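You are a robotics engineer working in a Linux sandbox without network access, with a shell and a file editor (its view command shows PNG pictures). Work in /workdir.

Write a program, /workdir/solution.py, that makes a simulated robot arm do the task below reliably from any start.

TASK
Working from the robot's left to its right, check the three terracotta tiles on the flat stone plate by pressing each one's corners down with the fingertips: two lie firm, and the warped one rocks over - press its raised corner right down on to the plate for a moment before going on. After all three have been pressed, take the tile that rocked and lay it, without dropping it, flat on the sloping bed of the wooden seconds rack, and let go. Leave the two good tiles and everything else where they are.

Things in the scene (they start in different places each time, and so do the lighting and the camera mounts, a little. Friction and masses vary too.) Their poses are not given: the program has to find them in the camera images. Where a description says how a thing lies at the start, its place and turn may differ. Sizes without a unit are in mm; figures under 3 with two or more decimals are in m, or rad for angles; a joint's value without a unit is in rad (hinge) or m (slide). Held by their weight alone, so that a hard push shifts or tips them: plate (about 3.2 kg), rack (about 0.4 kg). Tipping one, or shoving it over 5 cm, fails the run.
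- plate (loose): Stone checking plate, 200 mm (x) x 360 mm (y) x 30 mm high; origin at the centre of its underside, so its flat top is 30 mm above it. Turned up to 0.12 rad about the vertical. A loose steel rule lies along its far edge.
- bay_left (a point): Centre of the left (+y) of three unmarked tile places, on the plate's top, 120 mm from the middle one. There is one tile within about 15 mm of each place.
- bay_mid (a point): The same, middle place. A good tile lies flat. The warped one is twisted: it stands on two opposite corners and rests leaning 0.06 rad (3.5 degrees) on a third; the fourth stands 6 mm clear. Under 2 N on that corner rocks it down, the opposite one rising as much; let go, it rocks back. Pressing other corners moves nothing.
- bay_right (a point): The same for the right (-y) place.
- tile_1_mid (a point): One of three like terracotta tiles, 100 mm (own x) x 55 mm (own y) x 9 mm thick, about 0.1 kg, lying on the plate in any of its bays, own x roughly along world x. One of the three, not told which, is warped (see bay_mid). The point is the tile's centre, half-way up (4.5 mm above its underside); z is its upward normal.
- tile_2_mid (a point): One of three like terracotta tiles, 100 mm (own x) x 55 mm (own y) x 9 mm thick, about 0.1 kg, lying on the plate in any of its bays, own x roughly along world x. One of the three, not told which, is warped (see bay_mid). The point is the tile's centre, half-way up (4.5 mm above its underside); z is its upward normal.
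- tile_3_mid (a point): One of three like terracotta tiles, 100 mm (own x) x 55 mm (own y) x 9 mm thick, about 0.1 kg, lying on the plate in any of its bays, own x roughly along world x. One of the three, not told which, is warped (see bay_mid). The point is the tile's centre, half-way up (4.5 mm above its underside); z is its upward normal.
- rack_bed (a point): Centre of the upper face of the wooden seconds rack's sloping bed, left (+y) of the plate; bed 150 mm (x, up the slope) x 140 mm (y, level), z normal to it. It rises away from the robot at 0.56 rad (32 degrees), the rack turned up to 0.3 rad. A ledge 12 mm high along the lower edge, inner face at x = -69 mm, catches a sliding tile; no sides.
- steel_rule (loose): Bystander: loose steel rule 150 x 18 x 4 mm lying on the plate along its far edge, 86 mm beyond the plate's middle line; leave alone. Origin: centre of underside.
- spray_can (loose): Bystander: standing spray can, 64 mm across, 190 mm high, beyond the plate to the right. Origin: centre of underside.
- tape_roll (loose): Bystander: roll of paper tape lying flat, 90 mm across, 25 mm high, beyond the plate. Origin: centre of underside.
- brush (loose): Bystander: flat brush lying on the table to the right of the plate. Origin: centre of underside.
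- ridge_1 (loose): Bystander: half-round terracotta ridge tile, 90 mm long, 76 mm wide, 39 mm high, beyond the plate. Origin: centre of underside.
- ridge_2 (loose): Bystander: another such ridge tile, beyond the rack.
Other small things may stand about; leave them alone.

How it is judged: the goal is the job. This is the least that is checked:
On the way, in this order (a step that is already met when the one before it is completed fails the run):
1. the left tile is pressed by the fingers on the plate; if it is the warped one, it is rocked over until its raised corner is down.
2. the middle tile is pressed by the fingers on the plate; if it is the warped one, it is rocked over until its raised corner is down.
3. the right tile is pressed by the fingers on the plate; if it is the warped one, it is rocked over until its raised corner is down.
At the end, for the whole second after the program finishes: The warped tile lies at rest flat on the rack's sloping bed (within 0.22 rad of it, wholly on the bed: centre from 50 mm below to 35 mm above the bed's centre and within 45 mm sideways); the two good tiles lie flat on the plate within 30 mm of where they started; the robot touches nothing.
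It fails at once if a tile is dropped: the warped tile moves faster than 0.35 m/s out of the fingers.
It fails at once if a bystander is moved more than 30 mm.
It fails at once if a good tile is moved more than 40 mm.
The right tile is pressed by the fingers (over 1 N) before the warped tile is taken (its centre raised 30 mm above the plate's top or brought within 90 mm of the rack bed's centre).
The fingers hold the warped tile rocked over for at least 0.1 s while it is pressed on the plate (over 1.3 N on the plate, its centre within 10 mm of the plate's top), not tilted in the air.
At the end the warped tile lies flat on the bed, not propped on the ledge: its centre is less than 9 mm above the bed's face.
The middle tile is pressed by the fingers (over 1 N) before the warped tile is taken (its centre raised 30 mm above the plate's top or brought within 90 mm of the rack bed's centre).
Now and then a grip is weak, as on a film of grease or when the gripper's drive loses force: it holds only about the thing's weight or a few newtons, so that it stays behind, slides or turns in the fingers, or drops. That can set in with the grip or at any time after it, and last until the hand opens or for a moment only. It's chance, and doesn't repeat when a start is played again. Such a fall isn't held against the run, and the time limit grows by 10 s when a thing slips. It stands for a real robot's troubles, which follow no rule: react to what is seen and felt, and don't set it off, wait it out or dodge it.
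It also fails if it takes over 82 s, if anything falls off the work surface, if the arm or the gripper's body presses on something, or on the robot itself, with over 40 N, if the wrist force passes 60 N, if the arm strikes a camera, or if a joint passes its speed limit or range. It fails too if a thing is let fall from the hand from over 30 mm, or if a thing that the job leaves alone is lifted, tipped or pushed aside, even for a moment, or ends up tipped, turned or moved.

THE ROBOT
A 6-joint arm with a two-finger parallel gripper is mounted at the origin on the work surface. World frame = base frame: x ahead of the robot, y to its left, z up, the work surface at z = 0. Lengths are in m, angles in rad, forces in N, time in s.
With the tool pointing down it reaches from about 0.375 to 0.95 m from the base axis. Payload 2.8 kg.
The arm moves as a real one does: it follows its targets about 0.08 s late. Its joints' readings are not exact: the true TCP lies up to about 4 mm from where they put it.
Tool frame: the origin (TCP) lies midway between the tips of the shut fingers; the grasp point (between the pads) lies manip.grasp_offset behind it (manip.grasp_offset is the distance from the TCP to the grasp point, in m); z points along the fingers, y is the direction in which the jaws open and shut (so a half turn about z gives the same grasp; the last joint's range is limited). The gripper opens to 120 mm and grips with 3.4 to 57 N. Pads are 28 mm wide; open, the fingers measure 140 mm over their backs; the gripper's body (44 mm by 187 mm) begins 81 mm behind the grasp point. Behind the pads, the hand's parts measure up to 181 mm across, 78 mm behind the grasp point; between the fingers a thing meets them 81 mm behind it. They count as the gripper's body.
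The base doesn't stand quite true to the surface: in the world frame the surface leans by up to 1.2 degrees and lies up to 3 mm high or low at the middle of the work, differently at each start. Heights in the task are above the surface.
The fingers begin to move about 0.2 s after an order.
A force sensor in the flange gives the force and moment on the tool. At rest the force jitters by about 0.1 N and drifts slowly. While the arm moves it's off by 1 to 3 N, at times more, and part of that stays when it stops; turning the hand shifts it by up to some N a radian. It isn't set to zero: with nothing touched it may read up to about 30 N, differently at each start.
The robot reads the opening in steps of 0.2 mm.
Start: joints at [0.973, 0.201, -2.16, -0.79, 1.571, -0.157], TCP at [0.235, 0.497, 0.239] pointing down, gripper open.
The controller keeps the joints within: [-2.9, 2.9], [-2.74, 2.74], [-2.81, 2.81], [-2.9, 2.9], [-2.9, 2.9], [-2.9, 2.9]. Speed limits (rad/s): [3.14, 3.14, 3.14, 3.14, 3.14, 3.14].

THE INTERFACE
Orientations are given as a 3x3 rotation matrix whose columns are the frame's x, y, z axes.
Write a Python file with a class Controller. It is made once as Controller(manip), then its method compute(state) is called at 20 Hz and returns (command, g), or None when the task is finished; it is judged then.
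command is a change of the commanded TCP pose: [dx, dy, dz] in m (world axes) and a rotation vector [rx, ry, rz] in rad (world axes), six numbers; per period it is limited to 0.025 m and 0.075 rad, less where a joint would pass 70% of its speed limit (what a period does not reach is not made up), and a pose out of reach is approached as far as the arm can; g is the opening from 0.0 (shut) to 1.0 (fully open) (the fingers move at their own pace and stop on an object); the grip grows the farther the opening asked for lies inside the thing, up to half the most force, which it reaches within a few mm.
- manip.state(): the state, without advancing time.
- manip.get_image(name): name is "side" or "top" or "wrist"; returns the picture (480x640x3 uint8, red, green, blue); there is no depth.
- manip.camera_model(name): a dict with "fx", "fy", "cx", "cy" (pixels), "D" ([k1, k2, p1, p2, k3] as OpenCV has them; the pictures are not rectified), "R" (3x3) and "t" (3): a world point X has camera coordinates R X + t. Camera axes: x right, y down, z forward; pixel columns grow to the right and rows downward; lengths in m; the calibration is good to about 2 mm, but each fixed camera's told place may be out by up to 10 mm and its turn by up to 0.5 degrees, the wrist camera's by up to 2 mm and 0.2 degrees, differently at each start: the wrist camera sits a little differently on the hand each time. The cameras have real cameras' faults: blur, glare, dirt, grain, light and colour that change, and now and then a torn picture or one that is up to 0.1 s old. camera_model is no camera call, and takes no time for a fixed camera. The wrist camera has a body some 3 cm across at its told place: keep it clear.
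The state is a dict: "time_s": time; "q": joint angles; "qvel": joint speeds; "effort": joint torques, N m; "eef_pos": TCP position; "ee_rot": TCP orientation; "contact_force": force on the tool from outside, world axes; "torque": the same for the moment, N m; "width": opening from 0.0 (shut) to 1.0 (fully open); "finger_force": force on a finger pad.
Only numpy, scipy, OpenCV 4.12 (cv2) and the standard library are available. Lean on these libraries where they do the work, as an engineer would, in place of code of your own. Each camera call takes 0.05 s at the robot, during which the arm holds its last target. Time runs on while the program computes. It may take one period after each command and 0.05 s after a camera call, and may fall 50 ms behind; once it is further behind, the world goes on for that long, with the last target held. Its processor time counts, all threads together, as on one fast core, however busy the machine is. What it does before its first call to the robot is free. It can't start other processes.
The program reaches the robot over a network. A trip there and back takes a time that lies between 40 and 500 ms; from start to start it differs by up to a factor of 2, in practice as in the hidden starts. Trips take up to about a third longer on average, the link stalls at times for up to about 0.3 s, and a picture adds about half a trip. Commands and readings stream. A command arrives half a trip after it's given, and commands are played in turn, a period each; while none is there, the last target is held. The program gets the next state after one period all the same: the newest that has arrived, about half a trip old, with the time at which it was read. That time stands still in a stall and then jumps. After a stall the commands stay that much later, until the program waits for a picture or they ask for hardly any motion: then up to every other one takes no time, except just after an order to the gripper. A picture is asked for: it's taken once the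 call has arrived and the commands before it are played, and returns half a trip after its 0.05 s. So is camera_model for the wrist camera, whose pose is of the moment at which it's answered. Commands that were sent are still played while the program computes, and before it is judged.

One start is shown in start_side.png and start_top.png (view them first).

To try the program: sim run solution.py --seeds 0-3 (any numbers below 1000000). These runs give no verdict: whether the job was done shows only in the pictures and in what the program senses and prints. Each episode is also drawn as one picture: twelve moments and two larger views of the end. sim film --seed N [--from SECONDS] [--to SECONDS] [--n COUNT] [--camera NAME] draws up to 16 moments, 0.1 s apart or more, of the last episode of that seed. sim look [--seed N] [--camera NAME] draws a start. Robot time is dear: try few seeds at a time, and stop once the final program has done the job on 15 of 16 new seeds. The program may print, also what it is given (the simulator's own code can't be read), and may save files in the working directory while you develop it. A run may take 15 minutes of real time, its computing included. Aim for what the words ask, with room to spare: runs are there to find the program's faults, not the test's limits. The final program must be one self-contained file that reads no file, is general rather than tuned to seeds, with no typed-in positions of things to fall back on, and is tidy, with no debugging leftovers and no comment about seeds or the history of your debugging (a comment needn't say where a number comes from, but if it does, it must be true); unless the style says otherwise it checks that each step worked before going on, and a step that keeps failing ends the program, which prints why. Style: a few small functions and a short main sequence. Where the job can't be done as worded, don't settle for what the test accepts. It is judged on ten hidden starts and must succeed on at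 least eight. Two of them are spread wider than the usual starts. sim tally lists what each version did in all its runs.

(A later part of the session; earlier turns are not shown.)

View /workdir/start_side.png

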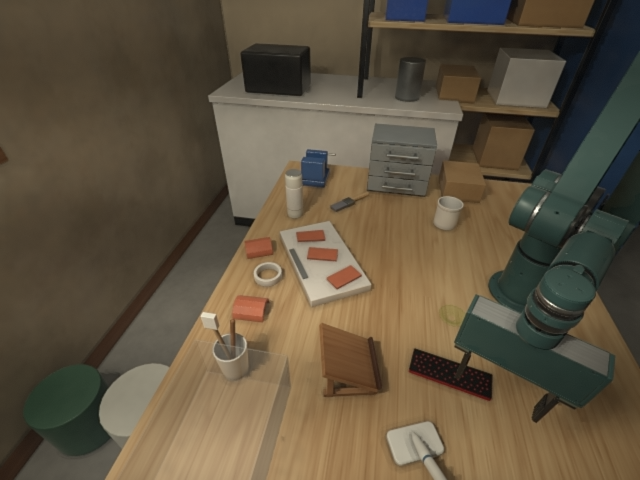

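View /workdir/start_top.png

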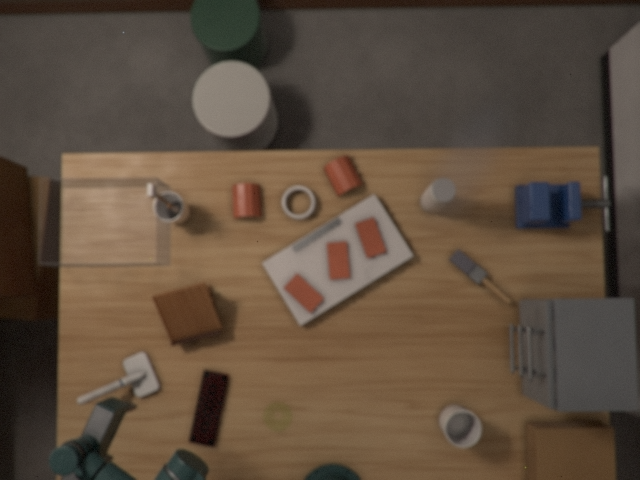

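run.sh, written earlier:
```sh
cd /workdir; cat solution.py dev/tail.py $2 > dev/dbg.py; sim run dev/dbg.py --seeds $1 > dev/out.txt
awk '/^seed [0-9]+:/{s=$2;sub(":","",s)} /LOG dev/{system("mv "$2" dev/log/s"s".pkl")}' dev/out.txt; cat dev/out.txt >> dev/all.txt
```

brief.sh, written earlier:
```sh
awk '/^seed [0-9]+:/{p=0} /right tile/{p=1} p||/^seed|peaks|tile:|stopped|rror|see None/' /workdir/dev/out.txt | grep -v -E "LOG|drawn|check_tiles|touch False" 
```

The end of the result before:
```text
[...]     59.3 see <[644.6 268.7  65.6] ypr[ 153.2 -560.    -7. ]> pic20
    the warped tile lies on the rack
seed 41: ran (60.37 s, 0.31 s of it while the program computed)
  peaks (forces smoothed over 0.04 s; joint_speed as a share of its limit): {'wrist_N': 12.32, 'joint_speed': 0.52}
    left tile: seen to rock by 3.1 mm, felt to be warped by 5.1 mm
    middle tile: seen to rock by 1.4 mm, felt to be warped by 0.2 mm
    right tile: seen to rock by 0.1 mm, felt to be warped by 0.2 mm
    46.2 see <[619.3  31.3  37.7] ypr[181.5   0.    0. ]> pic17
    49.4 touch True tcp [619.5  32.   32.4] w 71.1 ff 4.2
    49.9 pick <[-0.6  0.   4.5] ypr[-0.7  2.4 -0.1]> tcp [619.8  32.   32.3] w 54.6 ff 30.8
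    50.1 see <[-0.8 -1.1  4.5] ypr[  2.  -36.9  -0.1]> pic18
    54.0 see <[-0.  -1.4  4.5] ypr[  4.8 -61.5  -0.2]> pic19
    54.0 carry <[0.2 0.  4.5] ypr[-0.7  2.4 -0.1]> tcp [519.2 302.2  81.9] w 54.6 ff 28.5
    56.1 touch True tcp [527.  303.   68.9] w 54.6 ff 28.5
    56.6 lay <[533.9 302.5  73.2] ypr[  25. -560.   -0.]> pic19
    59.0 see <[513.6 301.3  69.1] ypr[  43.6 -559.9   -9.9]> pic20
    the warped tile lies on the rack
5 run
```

```bash
cd /workdir; python3 - <<'E'
import sys;sys.path.insert(0,'dev')
from show import *
np.set_printoptions(precision=2)
for s in (60,3,8,1,28,41,11):
    L=pickle.load(open(f'dev/log/s{s}.pkl','rb'))[0];q=np.array([st['q'] for st,_ in L if s!=60 or st['time_s']<56.5]);print(s,q.min(0),q.max(0))
exec(open('dev/kin.py').read().split('for p in [(')[0])
for r in(.3,.33,.36):
  for z in(.04,.13,.18,.22): print(r,z,ik(np.array([r,0,z]),np.array([0,0,-1.])))
E
PYTHONPATH=dev python3 - <<'E'
from ed import *
rep("turn(yaw_of(guess.R), guess.R[2, 0] * 0.7), bed)","turn(yaw_of(guess.R)), bed)")
save()
E
cat > dev/drop.py <<'E'

_D=Controller
class Controller(_D):
    done=0
    def compute(s,st):
        r=_D.compute(s,st)
        if r is None: return r
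        if s.done==0 and s.arm.opening<.05 and s.arm.holds_tile() and st['eef_pos'][2]>.08 and st['time_s']>30:
            bed=EV[0][3][0]
            if np.linalg.norm((s.arm.target.p-bed)[:2])<DIST: s.done=1;print('forced drop',st['time_s'])
        if 0<s.done<4: s.done+=1;return r[0],.5
        return r
E
(cat dev/drop.py; echo "DIST=.36")>dev/d1.py; (cat dev/drop.py; echo "DIST=.03")>dev/d2.py
bash dev/run.sh 4,8,60 dev/d1.py; bash dev/brief.sh;python3 dev/show.py 4:19,20,-1 8:19,20,-1 60:19,20,-1
```

View /workdir/dev/a.png

```text
60 [-0.62  0.01 -2.73 -2.51  1.57 -0.46] [ 0.97  1.06 -1.76 -0.55  1.62  0.02]
3 [-0.74  0.19 -2.72 -2.21  1.54 -0.57] [ 0.97  1.07 -2.13 -0.79  1.62  0.06]
8 [-0.53  0.15 -2.61 -2.43  1.23 -0.48] [ 0.97  1.1  -2.04 -0.79  1.59  0.63]
1 [-0.56  0.11 -2.61 -2.6   1.55 -2.3 ] [ 0.97  1.16 -1.58 -0.79  1.68  0.03]
28 [-0.52  0.15 -2.53 -2.45  1.53 -2.43] [ 0.97  1.1  -1.76 -0.79  1.67  0.07]
41 [-0.46  0.2  -2.38 -2.24  1.33 -1.76] [ 0.97  1.06 -1.68 -0.79  1.58  0.42]
11 [-0.77  0.2  -2.25 -2.03  1.49 -0.16] [ 0.97  1.08 -1.76 -0.79  1.57  0.47]
[0.3299 0.4193 0.369  0.0862 0.1999 0.2401] 8.228537295984495e-11
0.3 0.04 (array([-0.2915,  3.0283, -3.3634, -4.8209]), np.float64(0.0))
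0.3 0.13 (array([-0.2915,  2.0589, -3.3504, -3.8385]), np.float64(0.0))
0.3 0.18 (array([-0.2915,  1.786 , -3.4352, -3.6504]), np.float64(0.0))
0.3 0.22 (array([-0.2915,  1.6514, -3.5214, -3.602 ]), np.float64(0.0))
0.33 0.04 (array([-0.2644,  0.9458, -2.8396, -2.2145]), np.float64(0.0))
0.33 0.13 (array([-0.2644,  0.2283, -2.8491, -1.5066]), np.float64(0.0))
0.33 0.18 (array([-0.2644, -0.1323, -2.7832, -1.0801]), np.float64(0.0))
0.33 0.22 (array([-0.2644,  1.8105, -3.574 , -3.8137]), np.float64(0.0))
0.36 0.04 (array([-0.2419,  0.8312, -2.7595, -2.0199]), np.float64(0.0))
0.36 0.13 (array([-0.2419,  0.2496, -2.7671, -1.4459]), np.float64(0.0))
0.36 0.18 (array([-0.2419, -0.0431, -2.7131, -1.0993]), np.float64(0.0))
0.36 0.22 (array([-0.2419, -0.2213, -2.649 , -0.8569]), np.float64(0.0))
seed 4: ran (68.55 s, 0.57 s of it while the program computed)
  peaks (forces smoothed over 0.04 s; joint_speed as a share of its limit): {'wrist_N': 15.64, 'joint_speed': 0.34}
    left tile: seen to rock by 0.2 mm, felt to be warped by 0.4 mm
    middle tile: seen to rock by 0.3 mm, felt to be warped by 0.0 mm
    right tile: seen to rock by 4.9 mm, felt to be warped by 4.0 mm
    41.5 see <[ 614.3 -337.5   37.1] ypr[75.4  0.   0. ]> pic17
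    44.1 touch True tcp [ 614.5 -338.2   35.1] w 71.1 ff 3.4
    44.6 pick <[-0.1 -0.   4.5] ypr[0.6 2.3 2.2]> tcp [ 614.5 -338.8   35.1] w 54.6 ff 29.3
    44.9 see <[-0.3 -1.4  4.5] ypr[12.  51.5  2.5]> pic18
    forced drop 46.575
    47.9 carry None tcp [587.5  57.3 155.9] w 42.9 ff 0.0
    the tile slipped from the fingers
    51.0 search <[589.1  51.5   4.5] ypr[250.   0.   0.]> pic19
    53.0 see <[589.6  49.8   7.3] ypr[249.   0.   0.]> pic20
    56.1 touch True tcp [589.2  49.9   3.6] w 71.1 ff 6.5
    56.6 pick <[ 0.  -0.   4.5] ypr[0.6 1.1 1.6]> tcp [589.8  49.2   3.6] w 54.6 ff 29.3
    57.0 see <[-0.6 -1.2  4.5] ypr[9.9 6.1 1.7]> pic21
    61.0 see <[ 0.  -1.   4.5] ypr[  8.8 -18.2   1.5]> pic22
    61.0 carry <[ 0.7 -0.   4.5] ypr[0.6 1.1 1.6]> tcp [574.5 226.4  89.7] w 54.6 ff 28.5
    63.3 touch True tcp [582.8 227.4  75.2] w 54.6 ff 29.0
    63.7 lay <[589.5 227.8  79.4] ypr[  95. -560.    0.]> pic22
    67.2 see <[570.9 223.5  72.8] ypr[ 100.2 -560.    -2.8]> pic23
    the warped tile lies on the rack
seed 8: stopped at 82.00 s: out of time (82.0 s, 0.57 s of it while the program computed)
  peaks (forces smoothed over 0.04 s; joint_speed as a share of its limit): {'wrist_N': 14.84, 'joint_speed': 0.41}
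    left tile: seen to rock by 0.6 mm, felt to be warped by 0.1 mm
    middle tile: seen to rock by 0.9 mm, felt to be warped by 0.4 mm
    right tile: seen to rock by 4.6 mm, felt to be warped by 5.7 mm
    45.3 see <[ 546.6 -190.7   36.3] ypr[-315.    0.    0.]> pic17
    48.8 touch True tcp [ 546.8 -192.4   31. ] w 71.1 ff 5.8
    49.3 pick <[-1.2 -0.   4.5] ypr[2.7 4.4 4.2]> tcp [ 547.1 -193.4   31. ] w 54.6 ff 29.2
    49.6 see <[-2.5 -0.4  4.5] ypr[-4.3 -5.2  4.2]> pic18
    forced drop 51.0417
    52.5 carry None tcp [462.2 160.4 153.3] w 42.9 ff 0.0
    the tile slipped from the fingers
    56.0 search <[501.6   9.5  34.5] ypr[-550.    0.    0.]> pic19
    57.9 see <[499.7  16.2  39.1] ypr[-474.6    0.     0. ]> pic20
    60.5 touch True tcp [500.8  16.7  39.6] w 71.1 ff 0.8
    61.0 pick <[ 0.4 -0.   4.5] ypr[-0.5 -0.8  1.2]> tcp [499.4  16.5  40.2] w 54.4 ff 28.5
    61.6 see <[ 1.1 -1.1  4.5] ypr[ 52.9 298.3   9.2]> pic22
    65.5 see <[ 0.6 -2.6  4.5] ypr[ 51.9 -26.1   0.5]> pic23
    65.5 carry <[-0.1 -0.   4.5] ypr[  -0.9 -325.2    1.3]> tcp [431.9 275.8  87. ] w 54.4 ff 28.5
    67.0 touch True tcp [433.4 278.3  81.9] w 54.4 ff 28.4
    67.2 lay <[451.  274.4  92.9] ypr[-105. -560.    0.]> pic23
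    69.8 see <[430.9 274.9  75.7] ypr[ -73.5 -559.8  -16.8]> pic24
    74.8 touch True tcp [437.1 274.9  68.8] w 71.1 ff 2.1
    75.4 pick <[-1.3  0.   4.5] ypr[ 1.   0.9 -1.8]> tcp [437.  275.   68.4] w 54.6 ff 28.8
    75.7 see <[-4.7 -0.6  4.5] ypr[  1.3 -34.2  -1.8]> pic25
    77.9 see <[-4.7 -0.7  4.5] ypr[  0.8 -37.2  -1.8]> pic26
    77.9 carry <[-1.3  0.   4.5] ypr[ 1.   0.9 -1.8]> tcp [435.2 275.5 102.3] w 54.6 ff 28.5
seed 60: ran (68.88 s, 0.58 s of it while the program computed)
  peaks (forces smoothed over 0.04 s; joint_speed as a share of its limit): {'wrist_N': 13.66, 'joint_speed': 0.53}
    left tile: seen to rock by 5.8 mm, felt to be warped by 5.0 mm
    middle tile: seen to rock by 0.1 mm, felt to be warped by 0.1 mm
    right tile: seen to rock by 0.6 mm, felt to be warped by 0.0 mm
    43.6 see <[642.6 -22.9  34.6] ypr[-184.7    0.     0. ]> pic17
    46.0 touch True tcp [642.8 -23.   33.1] w 71.1 ff 5.3
    46.6 pick <[-1.3  0.   1.5] ypr[   1.  -199.    -1.9]> tcp [643.6 -23.   33.3] w 54.6 ff 30.2
    46.8 see <[-3.5 -2.   1. ] ypr[  -1.2 -246.    -1.4]> pic18
    forced drop 47.3583
    48.5 carry None tcp [630.1 -13.1 158.6] w 42.9 ff 0.0
    the tile slipped from the fingers
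    51.4 see None pic21
    52.8 search <[678.   44.5  34.5] ypr[-550.    0.    0.]> pic22
    54.7 see <[676.   45.1  34.4] ypr[-520.4    0.     0. ]> pic23
    57.1 touch True tcp [675.9  45.8  33.1] w 71.1 ff 4.5
    57.8 pick <[-1.5 -0.   1.5] ypr[  -0.  -196.9    2.8]> tcp [676.5  43.7  33.2] w 54.6 ff 28.4
    58.1 see <[-0.9 -2.3  1.6] ypr[   5.1 -217.     1.7]> pic24
    62.1 see <[-0.5 -2.3  1.7] ypr[   7.9 -240.1    1.1]> pic25
    62.1 carry <[-1.  -0.   1.6] ypr[  -0.  -196.9    2.8]> tcp [419.5 151.4  88.8] w 54.6 ff 28.5
    64.2 touch True tcp [427.5 154.9  74.4] w 54.6 ff 29.5
    64.6 lay <[435.5 156.6  76.2] ypr[ 255. -560.   -0.]> pic25
    67.5 see <[420.6 152.3  70.4] ypr[ 248.  -560.     3.7]> pic26
    the warped tile lies on the rack
3 run
```

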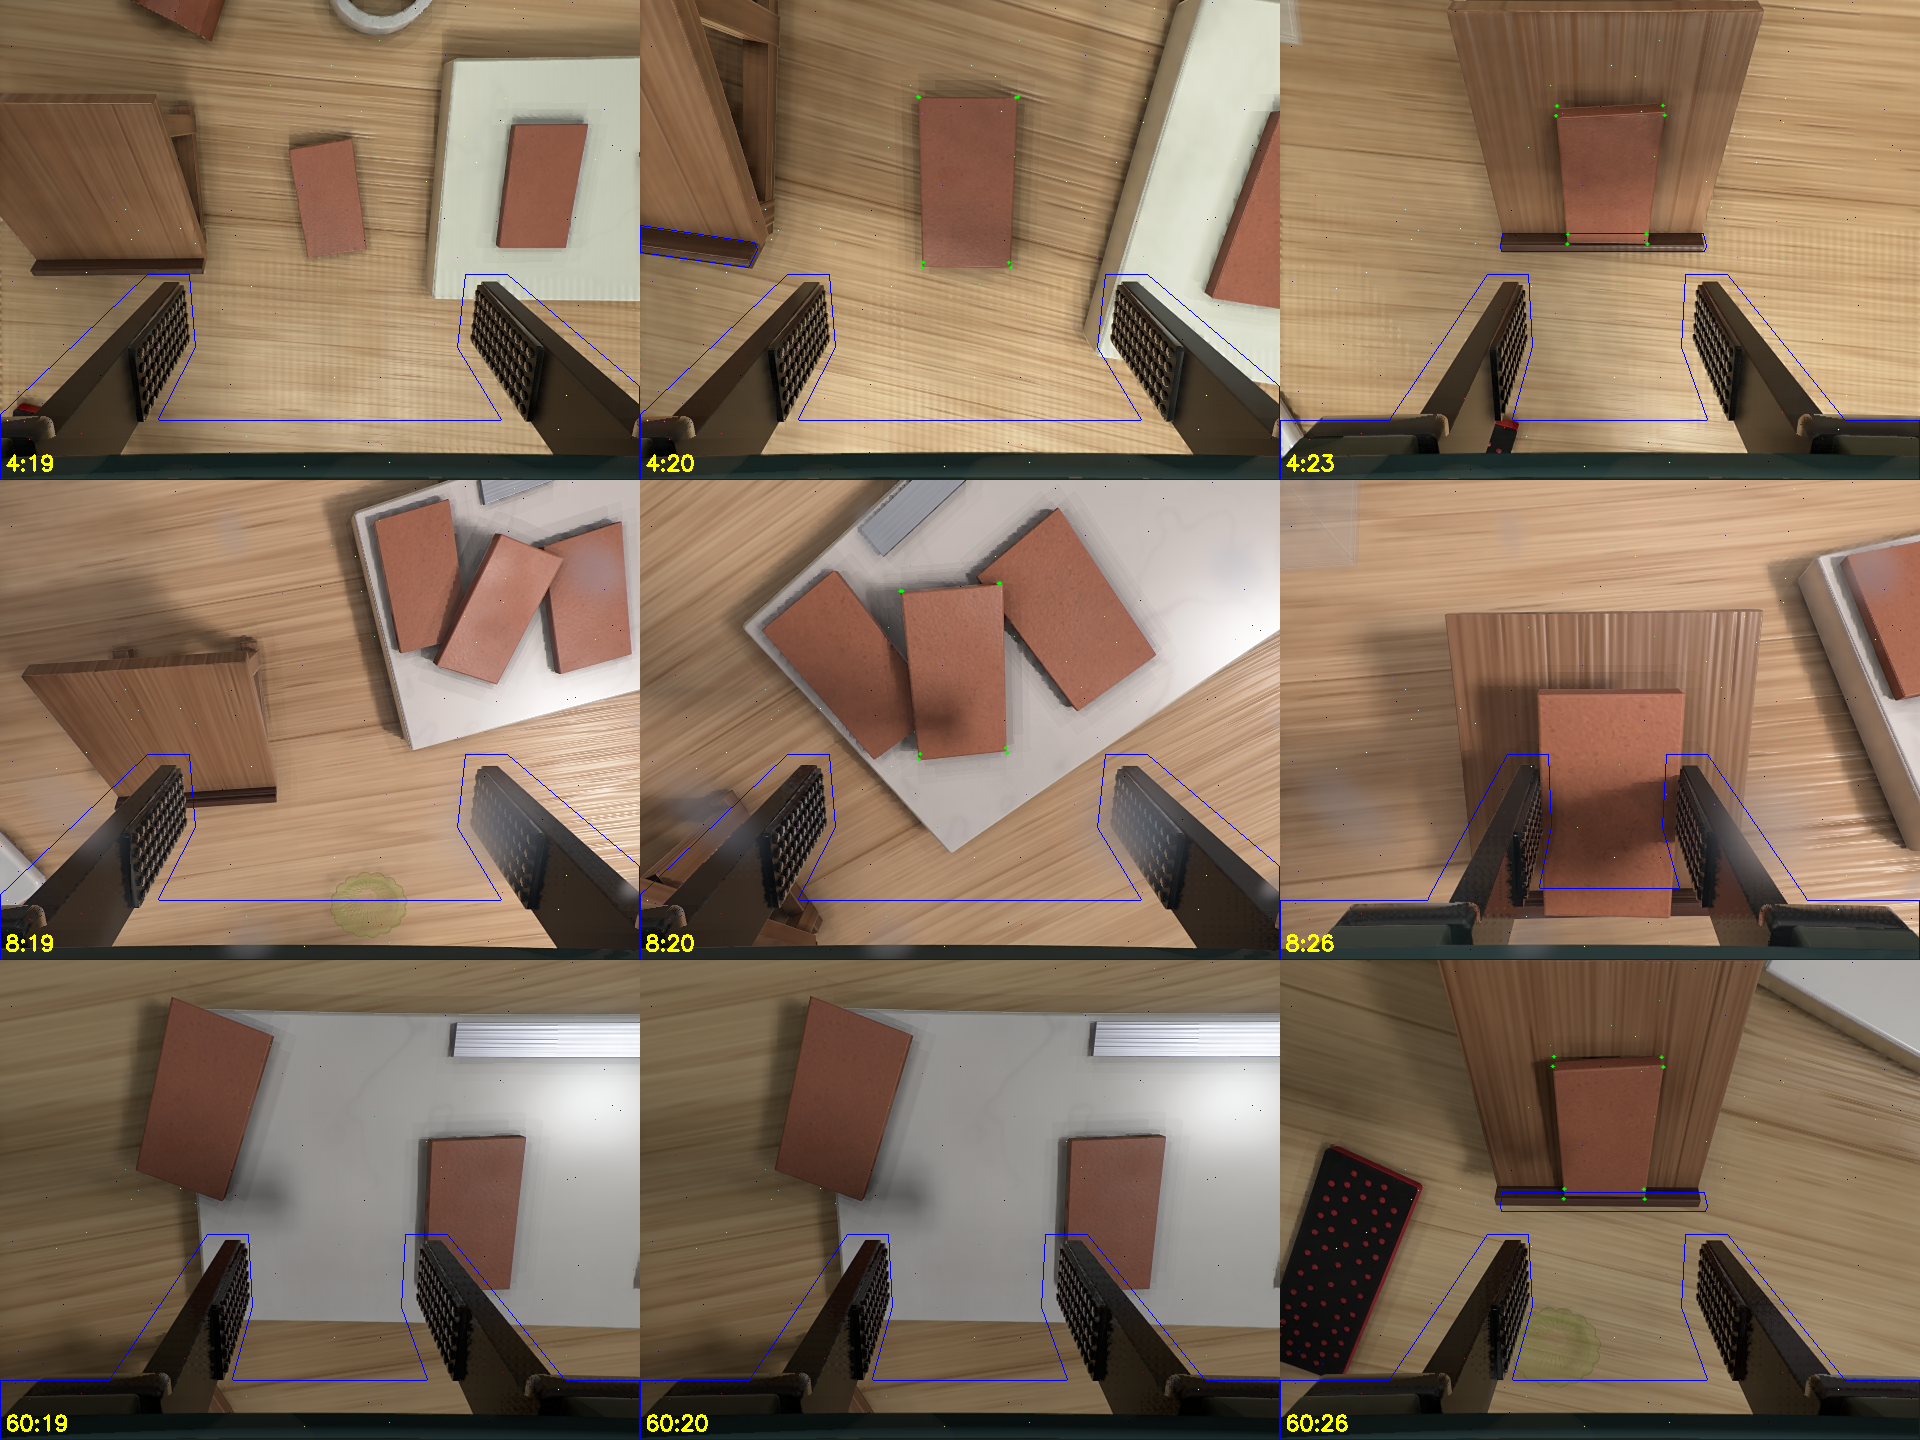

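```bash
cd /workdir; PYTHONPATH=dev python3 - <<'E'
from ed import *
fn('see_held','''
def see_held(view, guess, bed):
    """The tile in the hand, where it may have slid or turned between the pads."""
    view.hide(bed, LEDGE, LEDGE_SIZE)
    return fit_tile(view, guess, (0.01, 0.002, 0.0), (0.0, 0.1, 0.02))
''')
fn('carry','''
def carry(arm, held, bed):
    """Bring the tile over the bed; returns its pose in the hand there, or None if it was lost."""
    over = hand_for(bed, held, AT_LEDGE + 0.045, 0.07)
    for goal in (Pose(np.r_[arm.target.p[:2], over.p[2]], None), over, hand_for(bed, held, AT_LEDGE + 0.01, 0.016)):
        yield from arm.move(*goal, go_on=arm.holds_tile)
    yield from arm.settle()
    seen = arm.holds_tile() and (yield from arm.see(see_held, compose(arm.pose, held), bed))
    if seen:
        slip = relative(seen, compose(arm.pose, held))
        pitch = np.arcsin(slip.R[2, 0])     # too noisy to act on when small
        held = compose(held, Pose(slip.p * [1, 0, 0], turn(0, pitch if abs(pitch) > 0.12 else 0)))
    return held if arm.holds_tile() else None
''')
fn('lay','''
def lay(arm, held, bed, sight):
    """Touch the bed with the tile and ease it down to the ledge; returns the bed's pose as felt."""
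    def height():
        return relative(compose(arm.pose, held), bed).p[2] - TILE[2] / 2

    normal = bed.R[:, 2]
    yield from arm.move(*hand_for(bed, held, AT_LEDGE + 0.01, 0.006), speed=0.03)
    if not (yield from arm.touch(-normal, 0.02, 2.5, 0.005)):
        raise Failure("the rack's bed is not where it was seen")
    if arm.holds_tile() and height() > 0.005:       # it met the bed with one end: press until it swings flat
        yield from arm.touch(-normal, height(), 8.0, 0.005)
    if arm.holds_tile():
        bed = Pose(bed.p + sight * min(height(), 0.004) / (sight @ normal), bed.R)
        yield from arm.move(*hand_for(bed, held, AT_LEDGE + 0.002, height()), speed=0.02)
    return bed
''')
rep('''def pressing_frame(''','''def within_reach(p):
    """The place, moved away from the base if it is too near for the upright hand."""
    return np.r_[p[:2] * max(1, NEAREST / np.hypot(*p[:2])), p[2]]


def pressing_frame(''')
rep('OPENING = 0.120\n','OPENING = 0.120\nNEAREST, FARTHEST = 0.375, 0.95         # the arm\'s reach\n')
rep("np.array([0.66, 0.0, PLATE[2]])     # middle of the arm's reach","np.array([(NEAREST + FARTHEST) / 2, 0.0, PLATE[2]])")
rep("r.p[0] > 0.36]","r.p[0] > NEAREST - 0.015]")
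rep("arm.go(guess.p + guess.R @ [-0.075, 0, 0.1], guess.R)","arm.go(within_reach(guess.p + guess.R @ [-0.075, 0, 0.1]), guess.R)")
rep('''    """Look at a tile from high enough for the gripper's body to pass over the spray can."""
    yield from arm.go(guess.p + R @ [-0.04, 0, 0] + 0.09 * UP, R)''','''    """Look at a tile from high enough for the fingers to clear the rack, and the gripper's body the can."""
    above = np.r_[guess.p[:2], max(guess.p[2] + 0.09, 0.13)]
    yield from arm.go(within_reach(above + R @ [-0.04, 0, 0]), R)''')
rep('''def search(arm, bed, good):
    """Rough pose of a tile that slipped from the hand: on the bench, the plate or the bed."""
    near, R = arm.pose.p, turn(yaw_of(arm.pose.R))
    arm.opening = OPENING
    yield from arm.go(np.r_[near[:2], 0.22], R)
    view = arm.view()
''','''def search(arm, came_from, bed, good):
    """Rough pose of a tile that slipped from the hand on its way: on the bench, the plate or the bed."""
    near = arm.pose.p + np.clip(came_from - arm.pose.p, -0.06, 0.06)
    arm.opening = OPENING
    yield from arm.go(within_reach(np.r_[near[:2], 0.22]), turn(yaw_of(arm.pose.R)))
    view = arm.view()
    arm.opening = STRADDLE
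''')
rep('''        if tile is None:
            guess = yield from search(arm, bed, good)''','''        if tile is None:
            guess = yield from search(arm, guess.p, bed, good)''')
rep("yield from search(arm, bed, good)","yield from search(arm, tile.p, bed, good)")
save()
E
bash dev/run.sh 8 dev/d1.py; bash dev/brief.sh; bash dev/run.sh 6,7 dev/d2.py; bash dev/brief.sh;python3 dev/show.py 8:18,19,-1 6:18,19,-1 7:18,19,-1
```

View /workdir/dev/a.png

```text
seed 8: stopped at 73.63 s: the force at the wrist passed 60 N (73.63 s, 0.68 s of it while the program computed)
  peaks (forces smoothed over 0.04 s; joint_speed as a share of its limit): {'wrist_N': 61.25, 'joint_speed': 0.42}
    left tile: seen to rock by 0.2 mm, felt to be warped by 0.0 mm
    middle tile: seen to rock by 0.4 mm, felt to be warped by 0.3 mm
    right tile: seen to rock by 3.4 mm, felt to be warped by 6.0 mm
    42.6 see <[ 549.  -190.7   36.5] ypr[-317.1    0.     0. ]> pic17
    46.0 touch True tcp [ 548.8 -191.5   31.1] w 71.1 ff 5.4
    46.5 pick <[-0.6 -0.   4.5] ypr[2.7 3.7 2.5]> tcp [ 549.1 -192.2   31.1] w 54.6 ff 29.4
    forced drop 47.9417
    49.3 carry None tcp [470.5 126.4 151.2] w 42.9 ff 0.0
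    the tile slipped from the fingers
    52.5 search <[508.8  11.7  34.5] ypr[-250.    0.    0.]> pic18
    54.7 see <[510.3  10.   39.2] ypr[-150.8    0.     0. ]> pic19
    57.5 touch True tcp [511.6   9.7  39.9] w 71.1 ff 1.1
    58.0 pick None tcp [510.7  10.1  40.8] w 43.8 ff 0.2
    60.6 see <[510.4   2.6  35.7] ypr[-107.3    0.     0. ]> pic20
    63.0 touch True tcp [513.1   2.1  39.9] w 71.1 ff 3.3
    63.5 pick None tcp [513.1   2.7  39.7] w 44.1 ff 5.1
    66.2 see <[507.7  -4.4  35.8] ypr[-82.6   0.    0. ]> pic21
    68.7 touch True tcp [510.4  -5.3  39.9] w 71.1 ff 3.1
    69.2 pick None tcp [510.4  -5.3  39.8] w 45.0 ff 2.5
    71.7 see <[505.  -19.8  29.4] ypr[-98.1 -12.1 693.2]> pic22
1 run
seed 6: ran (82.14 s, 0.96 s of it while the program computed)
  peaks (forces smoothed over 0.04 s; joint_speed as a share of its limit): {'wrist_N': 32.34, 'joint_speed': 0.5}
    left tile: seen to rock by 1.1 mm, felt to be warped by 0.5 mm
    middle tile: seen to rock by 0.1 mm, felt to be warped by 0.1 mm
    right tile: seen to rock by 5.3 mm, felt to be warped by 5.8 mm
    43.0 see <[ 641.1 -155.3   38.6] ypr[453.3   0.    0. ]> pic17
    46.4 touch True tcp [ 641.6 -155.6   32.5] w 71.1 ff 5.2
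    46.8 pick <[-1.5 -0.   4.5] ypr[-1.1  4.2  0.5]> tcp [ 642.5 -154.5   32.5] w 54.6 ff 29.3
    forced drop 49.2
    50.5 carry None tcp [510.5 242.8 114.2] w 42.9 ff 0.0
    the tile slipped from the fingers
    54.0 search <[453.  228.8  34.5] ypr[-850.    0.    0.]> pic18
    56.5 see <[465.1 229.3  57.7] ypr[-853.4    0.     0. ]> pic19
    58.4 touch True tcp [466.4 229.5  64.4] w 71.1 ff 2.2
    58.9 pick None tcp [465.2 229.3  64.8] w 43.8 ff 0.0
    61.5 see None pic22
    62.9 search <[403.4 207.3   4.5] ypr[-950.    0.    0.]> pic23
    64.8 see <[406.6 205.8  13.5] ypr[-984.8    0.     0. ]> pic24
    68.5 touch True tcp [405.8 205.7   6.4] w 71.1 ff 7.8
    69.2 pick <[-0.3 -0.   4.5] ypr[-0.5  3.8  1.7]> tcp [405.5 204.6   6.3] w 54.9 ff 33.4
    73.3 see <[508.  240.9  95.7] ypr[ 199.2 -610.9    3.2]> pic25
    73.3 carry <[ 0.  -0.   4.5] ypr[-0.5  3.8  1.7]> tcp [510.  242.8  91.9] w 54.6 ff 28.5
    76.7 touch True tcp [521.3 244.8  73.6] w 54.6 ff 31.6
    77.4 lay <[522.6 244.9  74.4] ypr[ 200. -560.    0.]> pic25
    80.8 see <[512.1 245.6  78. ] ypr[ 201.4 -560.    -0.7]> pic26
    the warped tile lies on the rack
seed 7: ran (63.7 s, 0.63 s of it while the program computed)
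  peaks (forces smoothed over 0.04 s; joint_speed as a share of its limit): {'wrist_N': 17.8, 'joint_speed': 0.56}
    left tile: seen to rock by 0.8 mm, felt to be warped by 0.1 mm
    middle tile: seen to rock by 5.0 mm, felt to be warped by 4.9 mm
    right tile: seen to rock by 0.4 mm, felt to be warped by 0.0 mm
    43.0 see <[ 557.  -200.7   32.4] ypr[-834.2    0.     0. ]> pic17
    46.3 touch True tcp [ 557.5 -200.9   28.4] w 71.1 ff 6.2
    46.8 pick <[-1.   0.   4.5] ypr[-1.7  4.  -2.3]> tcp [ 558.4 -200.7   28.3] w 54.6 ff 31.0
    47.7 carry None tcp [ 557.5 -201.4   90.2] w 42.9 ff 0.0
    the tile slipped from the fingers
    49.8 see <[ 554.8 -201.3   31.9] ypr[-837.5    0.     0. ]> pic18
    52.8 touch True tcp [ 555.5 -201.1   28.3] w 70.8 ff 7.2
    53.3 pick <[-0.8  0.   4.5] ypr[-2.4  3.5 -0.4]> tcp [ 556.1 -201.3   28.3] w 54.6 ff 31.0
    forced drop 55.6917
    56.8 carry None tcp [531.  140.5 129.4] w 42.9 ff 0.0
    the tile slipped from the fingers
    60.4 search <[522.7 139.5  65.7] ypr[  56.  -559.2   31.3]> pic19
    62.3 see <[525.2 137.1  73.3] ypr[  60.1 -559.3   29.2]> pic20
    the warped tile lies on the rack
2 run
mv: cannot stat 'dev/log/45856.pkl': No such file or directory
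```

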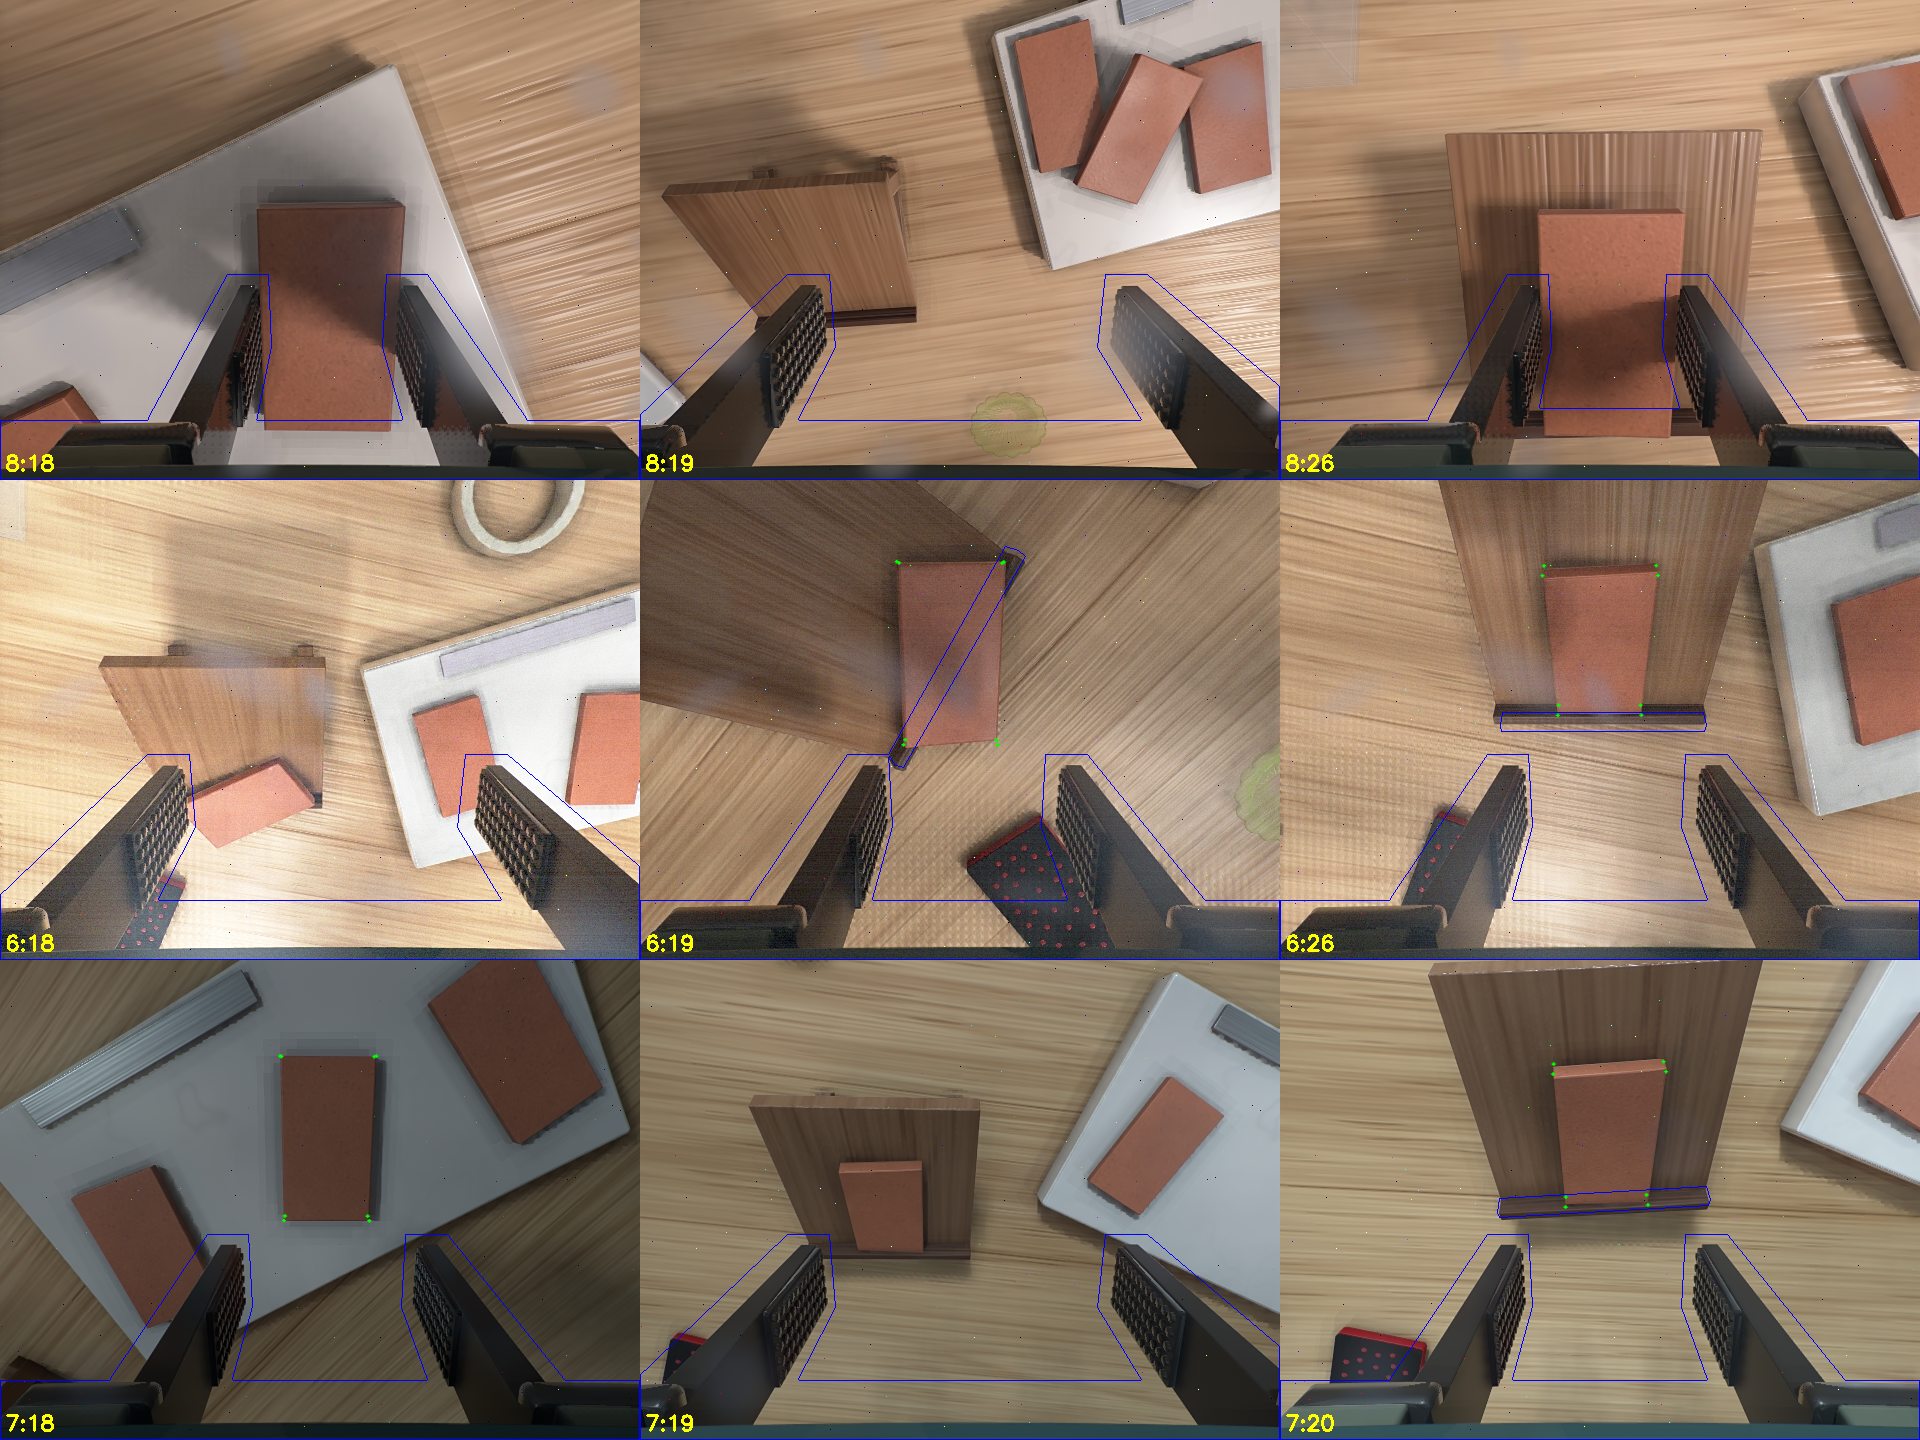

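```bash
cd /workdir; PYTHONPATH=dev python3 - <<'E'
from ed import *
import ed
rep("STRADDLE = TILE[1] + 0.016              # opening that clears a tile and fits between it and the next","PLAY = 0.016                            # extra opening that clears a tile and fits between it and the next")
rep("AT_LEDGE = -0.069 + TILE[0] / 2         # where on the bed a tile that touches the ledge has its centre\n","LEDGE_FACE = -0.069\n")
fn('clearance','''
def outside(points, half):
    """Distance in plan from a rectangle about the origin."""
    return np.linalg.norm(np.maximum(np.abs(points[..., :2]) - half[:2], 0), axis=-1)


def clearance(places, R, cans):
    """Least gap between the cans and the gripper's body or camera, with the hand at each of the places."""
    gaps = [1.0]
    for place, can in product(places, cans):
        at = (can - place) @ R
        gaps += [outside(at, [0.022, 0.094]), outside(at - [0.05, 0, 0], [0.05, 0.022])]
    return min(gaps) - CAN_RADIUS
''')
fn('pick','''
def choose_grip(tile, good, cans):
    """Across the tile's middle; further along it, or end to end, if a good tile or the can is in the way."""
    def room(grip):
        half = extent(relative(tile, grip))[1] / 2
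        tips = np.array(list(product((-0.014, 0, 0.014), np.outer((1, -1), half + np.array([0.004, 0.018])).flat, [0])))
        gaps = np.min([outside((grip.p + tips @ grip.R.T - other.p) @ other.R, TILE / 2) for other in good], 0)
        return min(gaps.min() / 0.002, clearance([grip.p], grip.R, cans) / 0.015, 1), np.mean(gaps > 0)

    grips = [compose(tile, Pose([x, 0, 0], np.eye(3))) for x in (0, -0.01, 0.01, -0.02, 0.02)]
    grips += [compose(tile, Pose([0, y, 0], turn(-np.copysign(np.pi / 2, yaw_of(tile.R))))) for y in (0, -0.012, 0.012)]
    return max(grips, key=room)


def pick(arm, tile, good, cans, bed):
    """Grip the tile by its sides; returns its pose in the hand, or None."""
    # Over a rack near the base the wrist cannot fold far enough, so the hand starts leaning the other way.
    wrist = bed.p - turn(yaw_of(bed.R)) @ [0.313, 0, 0]
    lean = np.clip((0.225 - np.hypot(*wrist[:2])) * 5, 0, 0.2)
    grip = choose_grip(tile, good, cans)
    normal = grip.R[:, 2]
    above = 0.009 + 0.05 * np.hypot(*normal[:2]) / normal[2]        # a tilted hand has one finger lower
    arm.span = extent(relative(tile, grip))[1]
    arm.opening = arm.span + PLAY
    if np.linalg.norm(rotvec(grip.R @ arm.pose.R.T)) > 0.35:
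        yield from arm.move(np.r_[grip.p[:2], arm.target.p[2]], grip.R)
    yield from arm.go(grip.p + above * normal, grip.R @ turn(0, -lean))
    if not ((yield from arm.touch(-normal, above, 3.0, 0.012)) or (yield from arm.touch(-normal, 0.02, 3.0, 0.006))):
        return None
    yield from arm.jaws(arm.span - 0.012)
    if not arm.holds_tile():
        return None
    # The fingertips stand on what the tile lies on; leaning, they do so on one edge.
    centre = [(tile.p - arm.pose.p) @ grip.R[:, 0], 0, TILE[2] / 2 - 0.014 * np.sin(lean)]
    return relative(Pose(arm.pose.p + grip.R @ centre, tile.R), arm.pose)
''')
rep('''def plane_through(''','''def extent(tile):
    """Size of a tile along the axes of the frame in which its pose is given."""
    return np.abs(tile.R) @ TILE


def plane_through(''')
fn('hand_for','''
def hand_for(bed, held, gap, height):
    """Hand pose that holds the tile flat over the bed's centre line, the gap away from the ledge."""
    laid = Pose(None, turn(np.pi / 2 * round(yaw_of(held.R) / (np.pi / 2))))
    R = bed.R @ laid.R @ held.R.T
    return Pose(bed.p + bed.R @ ([LEDGE_FACE + gap, 0, height] + extent(laid) * [0.5, 0, 0.5]) - R @ held.p, R)
''')
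fn('see_held','''
def see_held(view, hand, held, bed):
    """Pose in the hand of a tile that may have slid or turned between the pads."""
    view.hide(bed, LEDGE, LEDGE_SIZE)
    axes = np.abs(held.R.T).round()
    tile = fit_tile(view, compose(hand, held), axes @ [0.01, 0.002, 0], axes @ [0, 0.1, 0.02])
    if tile is None:
        return None
    seen = relative(tile, hand)
    swing = rotvec(seen.R @ held.R.T)[1]        # too noisy to act on when small
    return Pose(seen.p * [1, 0, 1], spin([0, swing if abs(swing) > 0.12 else 0, 0]) @ held.R)
''')
fn('carry','''
def carry(arm, held, bed):
    """Bring the tile over the bed; returns its pose in the hand there, or None if it was lost."""
    over = hand_for(bed, held, 0.045, 0.07)
    for goal in (Pose(np.r_[arm.target.p[:2], over.p[2]], None), over, hand_for(bed, held, 0.01, 0.016)):
        yield from arm.move(*goal, go_on=arm.holds_tile)
    yield from arm.settle()
    if arm.holds_tile():
        held = (yield from arm.see(see_held, arm.pose, held, bed)) or held
    return held if arm.holds_tile() else None
''')
rep("AT_LEDGE + 0.01, 0.006","0.01, 0.006");rep("AT_LEDGE + 0.002, height()","0.003, height()")
rep("abs(self.width - TILE[1]) < 0.005","abs(self.width - self.span) < 0.005")
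rep("opening < TILE[1] and","opening < self.span and")
rep("self.opening, self.last_view = 0.0, None","self.opening, self.span, self.last_view = 0.0, TILE[1], None")
rep("    arm.opening = STRADDLE\n","    arm.opening = TILE[1] + PLAY\n")
rep("= STRADDLE, TIME_LIMIT","= TILE[1] + PLAY, TIME_LIMIT")
rep("pick(arm, tile, bed, cans)","pick(arm, tile, good, cans, bed)")
rep('''        yield from arm.jaws(STRADDLE)
        yield from arm.move(arm.target.p + 0.01 * arm.target.R[:, 2] + 0.015 * UP)
        if held:
            guess = compose(bed, Pose([AT_LEDGE, 0, TILE[2] / 2], np.eye(3)))
        elif np.linalg.norm((arm.pose.p - tile.p)[:2]) < 0.04:
            guess = tile
        else:
''','''        yield from arm.jaws(arm.span + PLAY)
        yield from arm.move(arm.target.p + 0.01 * arm.target.R[:, 2] + 0.03 * UP)
        if held:
            guess = compose(hand_for(bed, held, 0, 0), held)
        elif np.linalg.norm((arm.pose.p - tile.p)[:2]) < 0.04:
            guess = tile
        else:
''')
fn('lies_on','''
def lies_on(tile, bed):
    """Whether the tile lies flat and wholly on the bed, and not on the ledge."""
    tile = relative(tile, bed)
    x, y, z = tile.p
    inside = x - extent(tile)[0] / 2 > LEDGE_FACE - 0.007 and x < 0.03 and abs(y) < 0.04
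    return inside and z < 0.012 and tile.R[2, 2] > np.cos(0.1)
''')
save()
E
grep -n -E "STRADDLE|AT_LEDGE" solution.py
cat > dev/endon.py <<'E'

def choose_grip(tile,good,cans): return compose(tile, Pose([0, 0, 0], turn(-np.copysign(np.pi / 2, yaw_of(tile.R)))))
E
bash dev/run.sh 8 dev/d1.py; bash dev/brief.sh; bash dev/run.sh 9 dev/endon.py; bash dev/brief.sh;python3 dev/show.py 8:19,-2,-1 9:17,-2,-1
```

View /workdir/dev/a.png

```text
seed 8: ran (74.73 s, 0.61 s of it while the program computed)
  peaks (forces smoothed over 0.04 s; joint_speed as a share of its limit): {'wrist_N': 34.9, 'joint_speed': 0.52}
    left tile: seen to rock by 0.2 mm, felt to be warped by 0.0 mm
    middle tile: seen to rock by 0.6 mm, felt to be warped by 0.1 mm
    right tile: seen to rock by 3.1 mm, felt to be warped by 6.7 mm
    43.6 see <[ 547.7 -190.    36.1] ypr[-313.3    0.     0. ]> pic17
    46.9 touch True tcp [ 547.1 -191.3   31. ] w 71.1 ff 5.5
    47.5 pick <[-0.4 -0.   4.5] ypr[4.  4.1 4. ]> tcp [ 547.5 -192.2   31. ] w 54.6 ff 30.6
    forced drop 48.8667
    50.2 carry None tcp [469.7 126.4 151.3] w 42.9 ff 0.0
    the tile slipped from the fingers
    53.5 search <[506.8  11.5  34.5] ypr[-250.    0.    0.]> pic18
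    55.4 see <[510.3  10.7  42.6] ypr[-286.7    0.     0. ]> pic19
    61.9 touch True tcp [509.7  10.8  30.9] w 116.0 ff 12.7
    62.5 pick <[-0.5 -0.   4.5] ypr[-1571.      5.4    -0.7]> tcp [511.2  11.   31.1] w 99.6 ff 32.7
    66.5 see <[-4.7 -0.   4.5] ypr[-1571.      5.4    -0.7]> pic20
    66.5 carry <[-4.7 -0.   4.5] ypr[-1571.      5.4    -0.7]> tcp [413.  278.   75.4] w 99.6 ff 28.5
    69.1 touch True tcp [425.9 277.3  63. ] w 99.6 ff 30.8
    69.5 lay <[446.3 274.6  75.9] ypr[-105. -560.    0.]> pic20
    73.3 see <[410.8 280.5  64.8] ypr[-1678.3     1.6   560. ]> pic21
    the warped tile lies on the rack
1 run
seed 9: ran (64.15 s, 0.32 s of it while the program computed)
  peaks (forces smoothed over 0.04 s; joint_speed as a share of its limit): {'wrist_N': 22.35, 'joint_speed': 0.43}
    left tile: seen to rock by 0.8 mm, felt to be warped by 0.0 mm
    middle tile: seen to rock by 4.5 mm, felt to be warped by 4.9 mm
    right tile: seen to rock by 0.7 mm, felt to be warped by 0.1 mm
    44.0 see <[470.9 -78.2  37.4] ypr[429.5   0.    0. ]> pic17
    49.4 touch True tcp [470.4 -77.8  32.9] w 116.0 ff 8.5
    50.0 pick <[-0.   0.   4.5] ypr[1571.3    2.7    2.3]> tcp [471.2 -78.2  32.9] w 99.6 ff 32.3
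    54.0 see <[-4.1  0.   4.5] ypr[1571.3    2.7    2.3]> pic18
    54.0 carry <[-4.1  0.   4.5] ypr[1571.3    2.7    2.3]> tcp [643.2 206.3  72. ] w 99.6 ff 28.5
    58.5 touch True tcp [657.1 209.9  60.7] w 99.6 ff 30.6
    58.9 lay <[676.5 214.8  73.2] ypr[ 240. -560.    0.]> pic18
    62.7 see <[644.4 207.1  57.9] ypr[1816.8    3.8 -560. ]> pic19
    the warped tile lies on the rack
1 run
```

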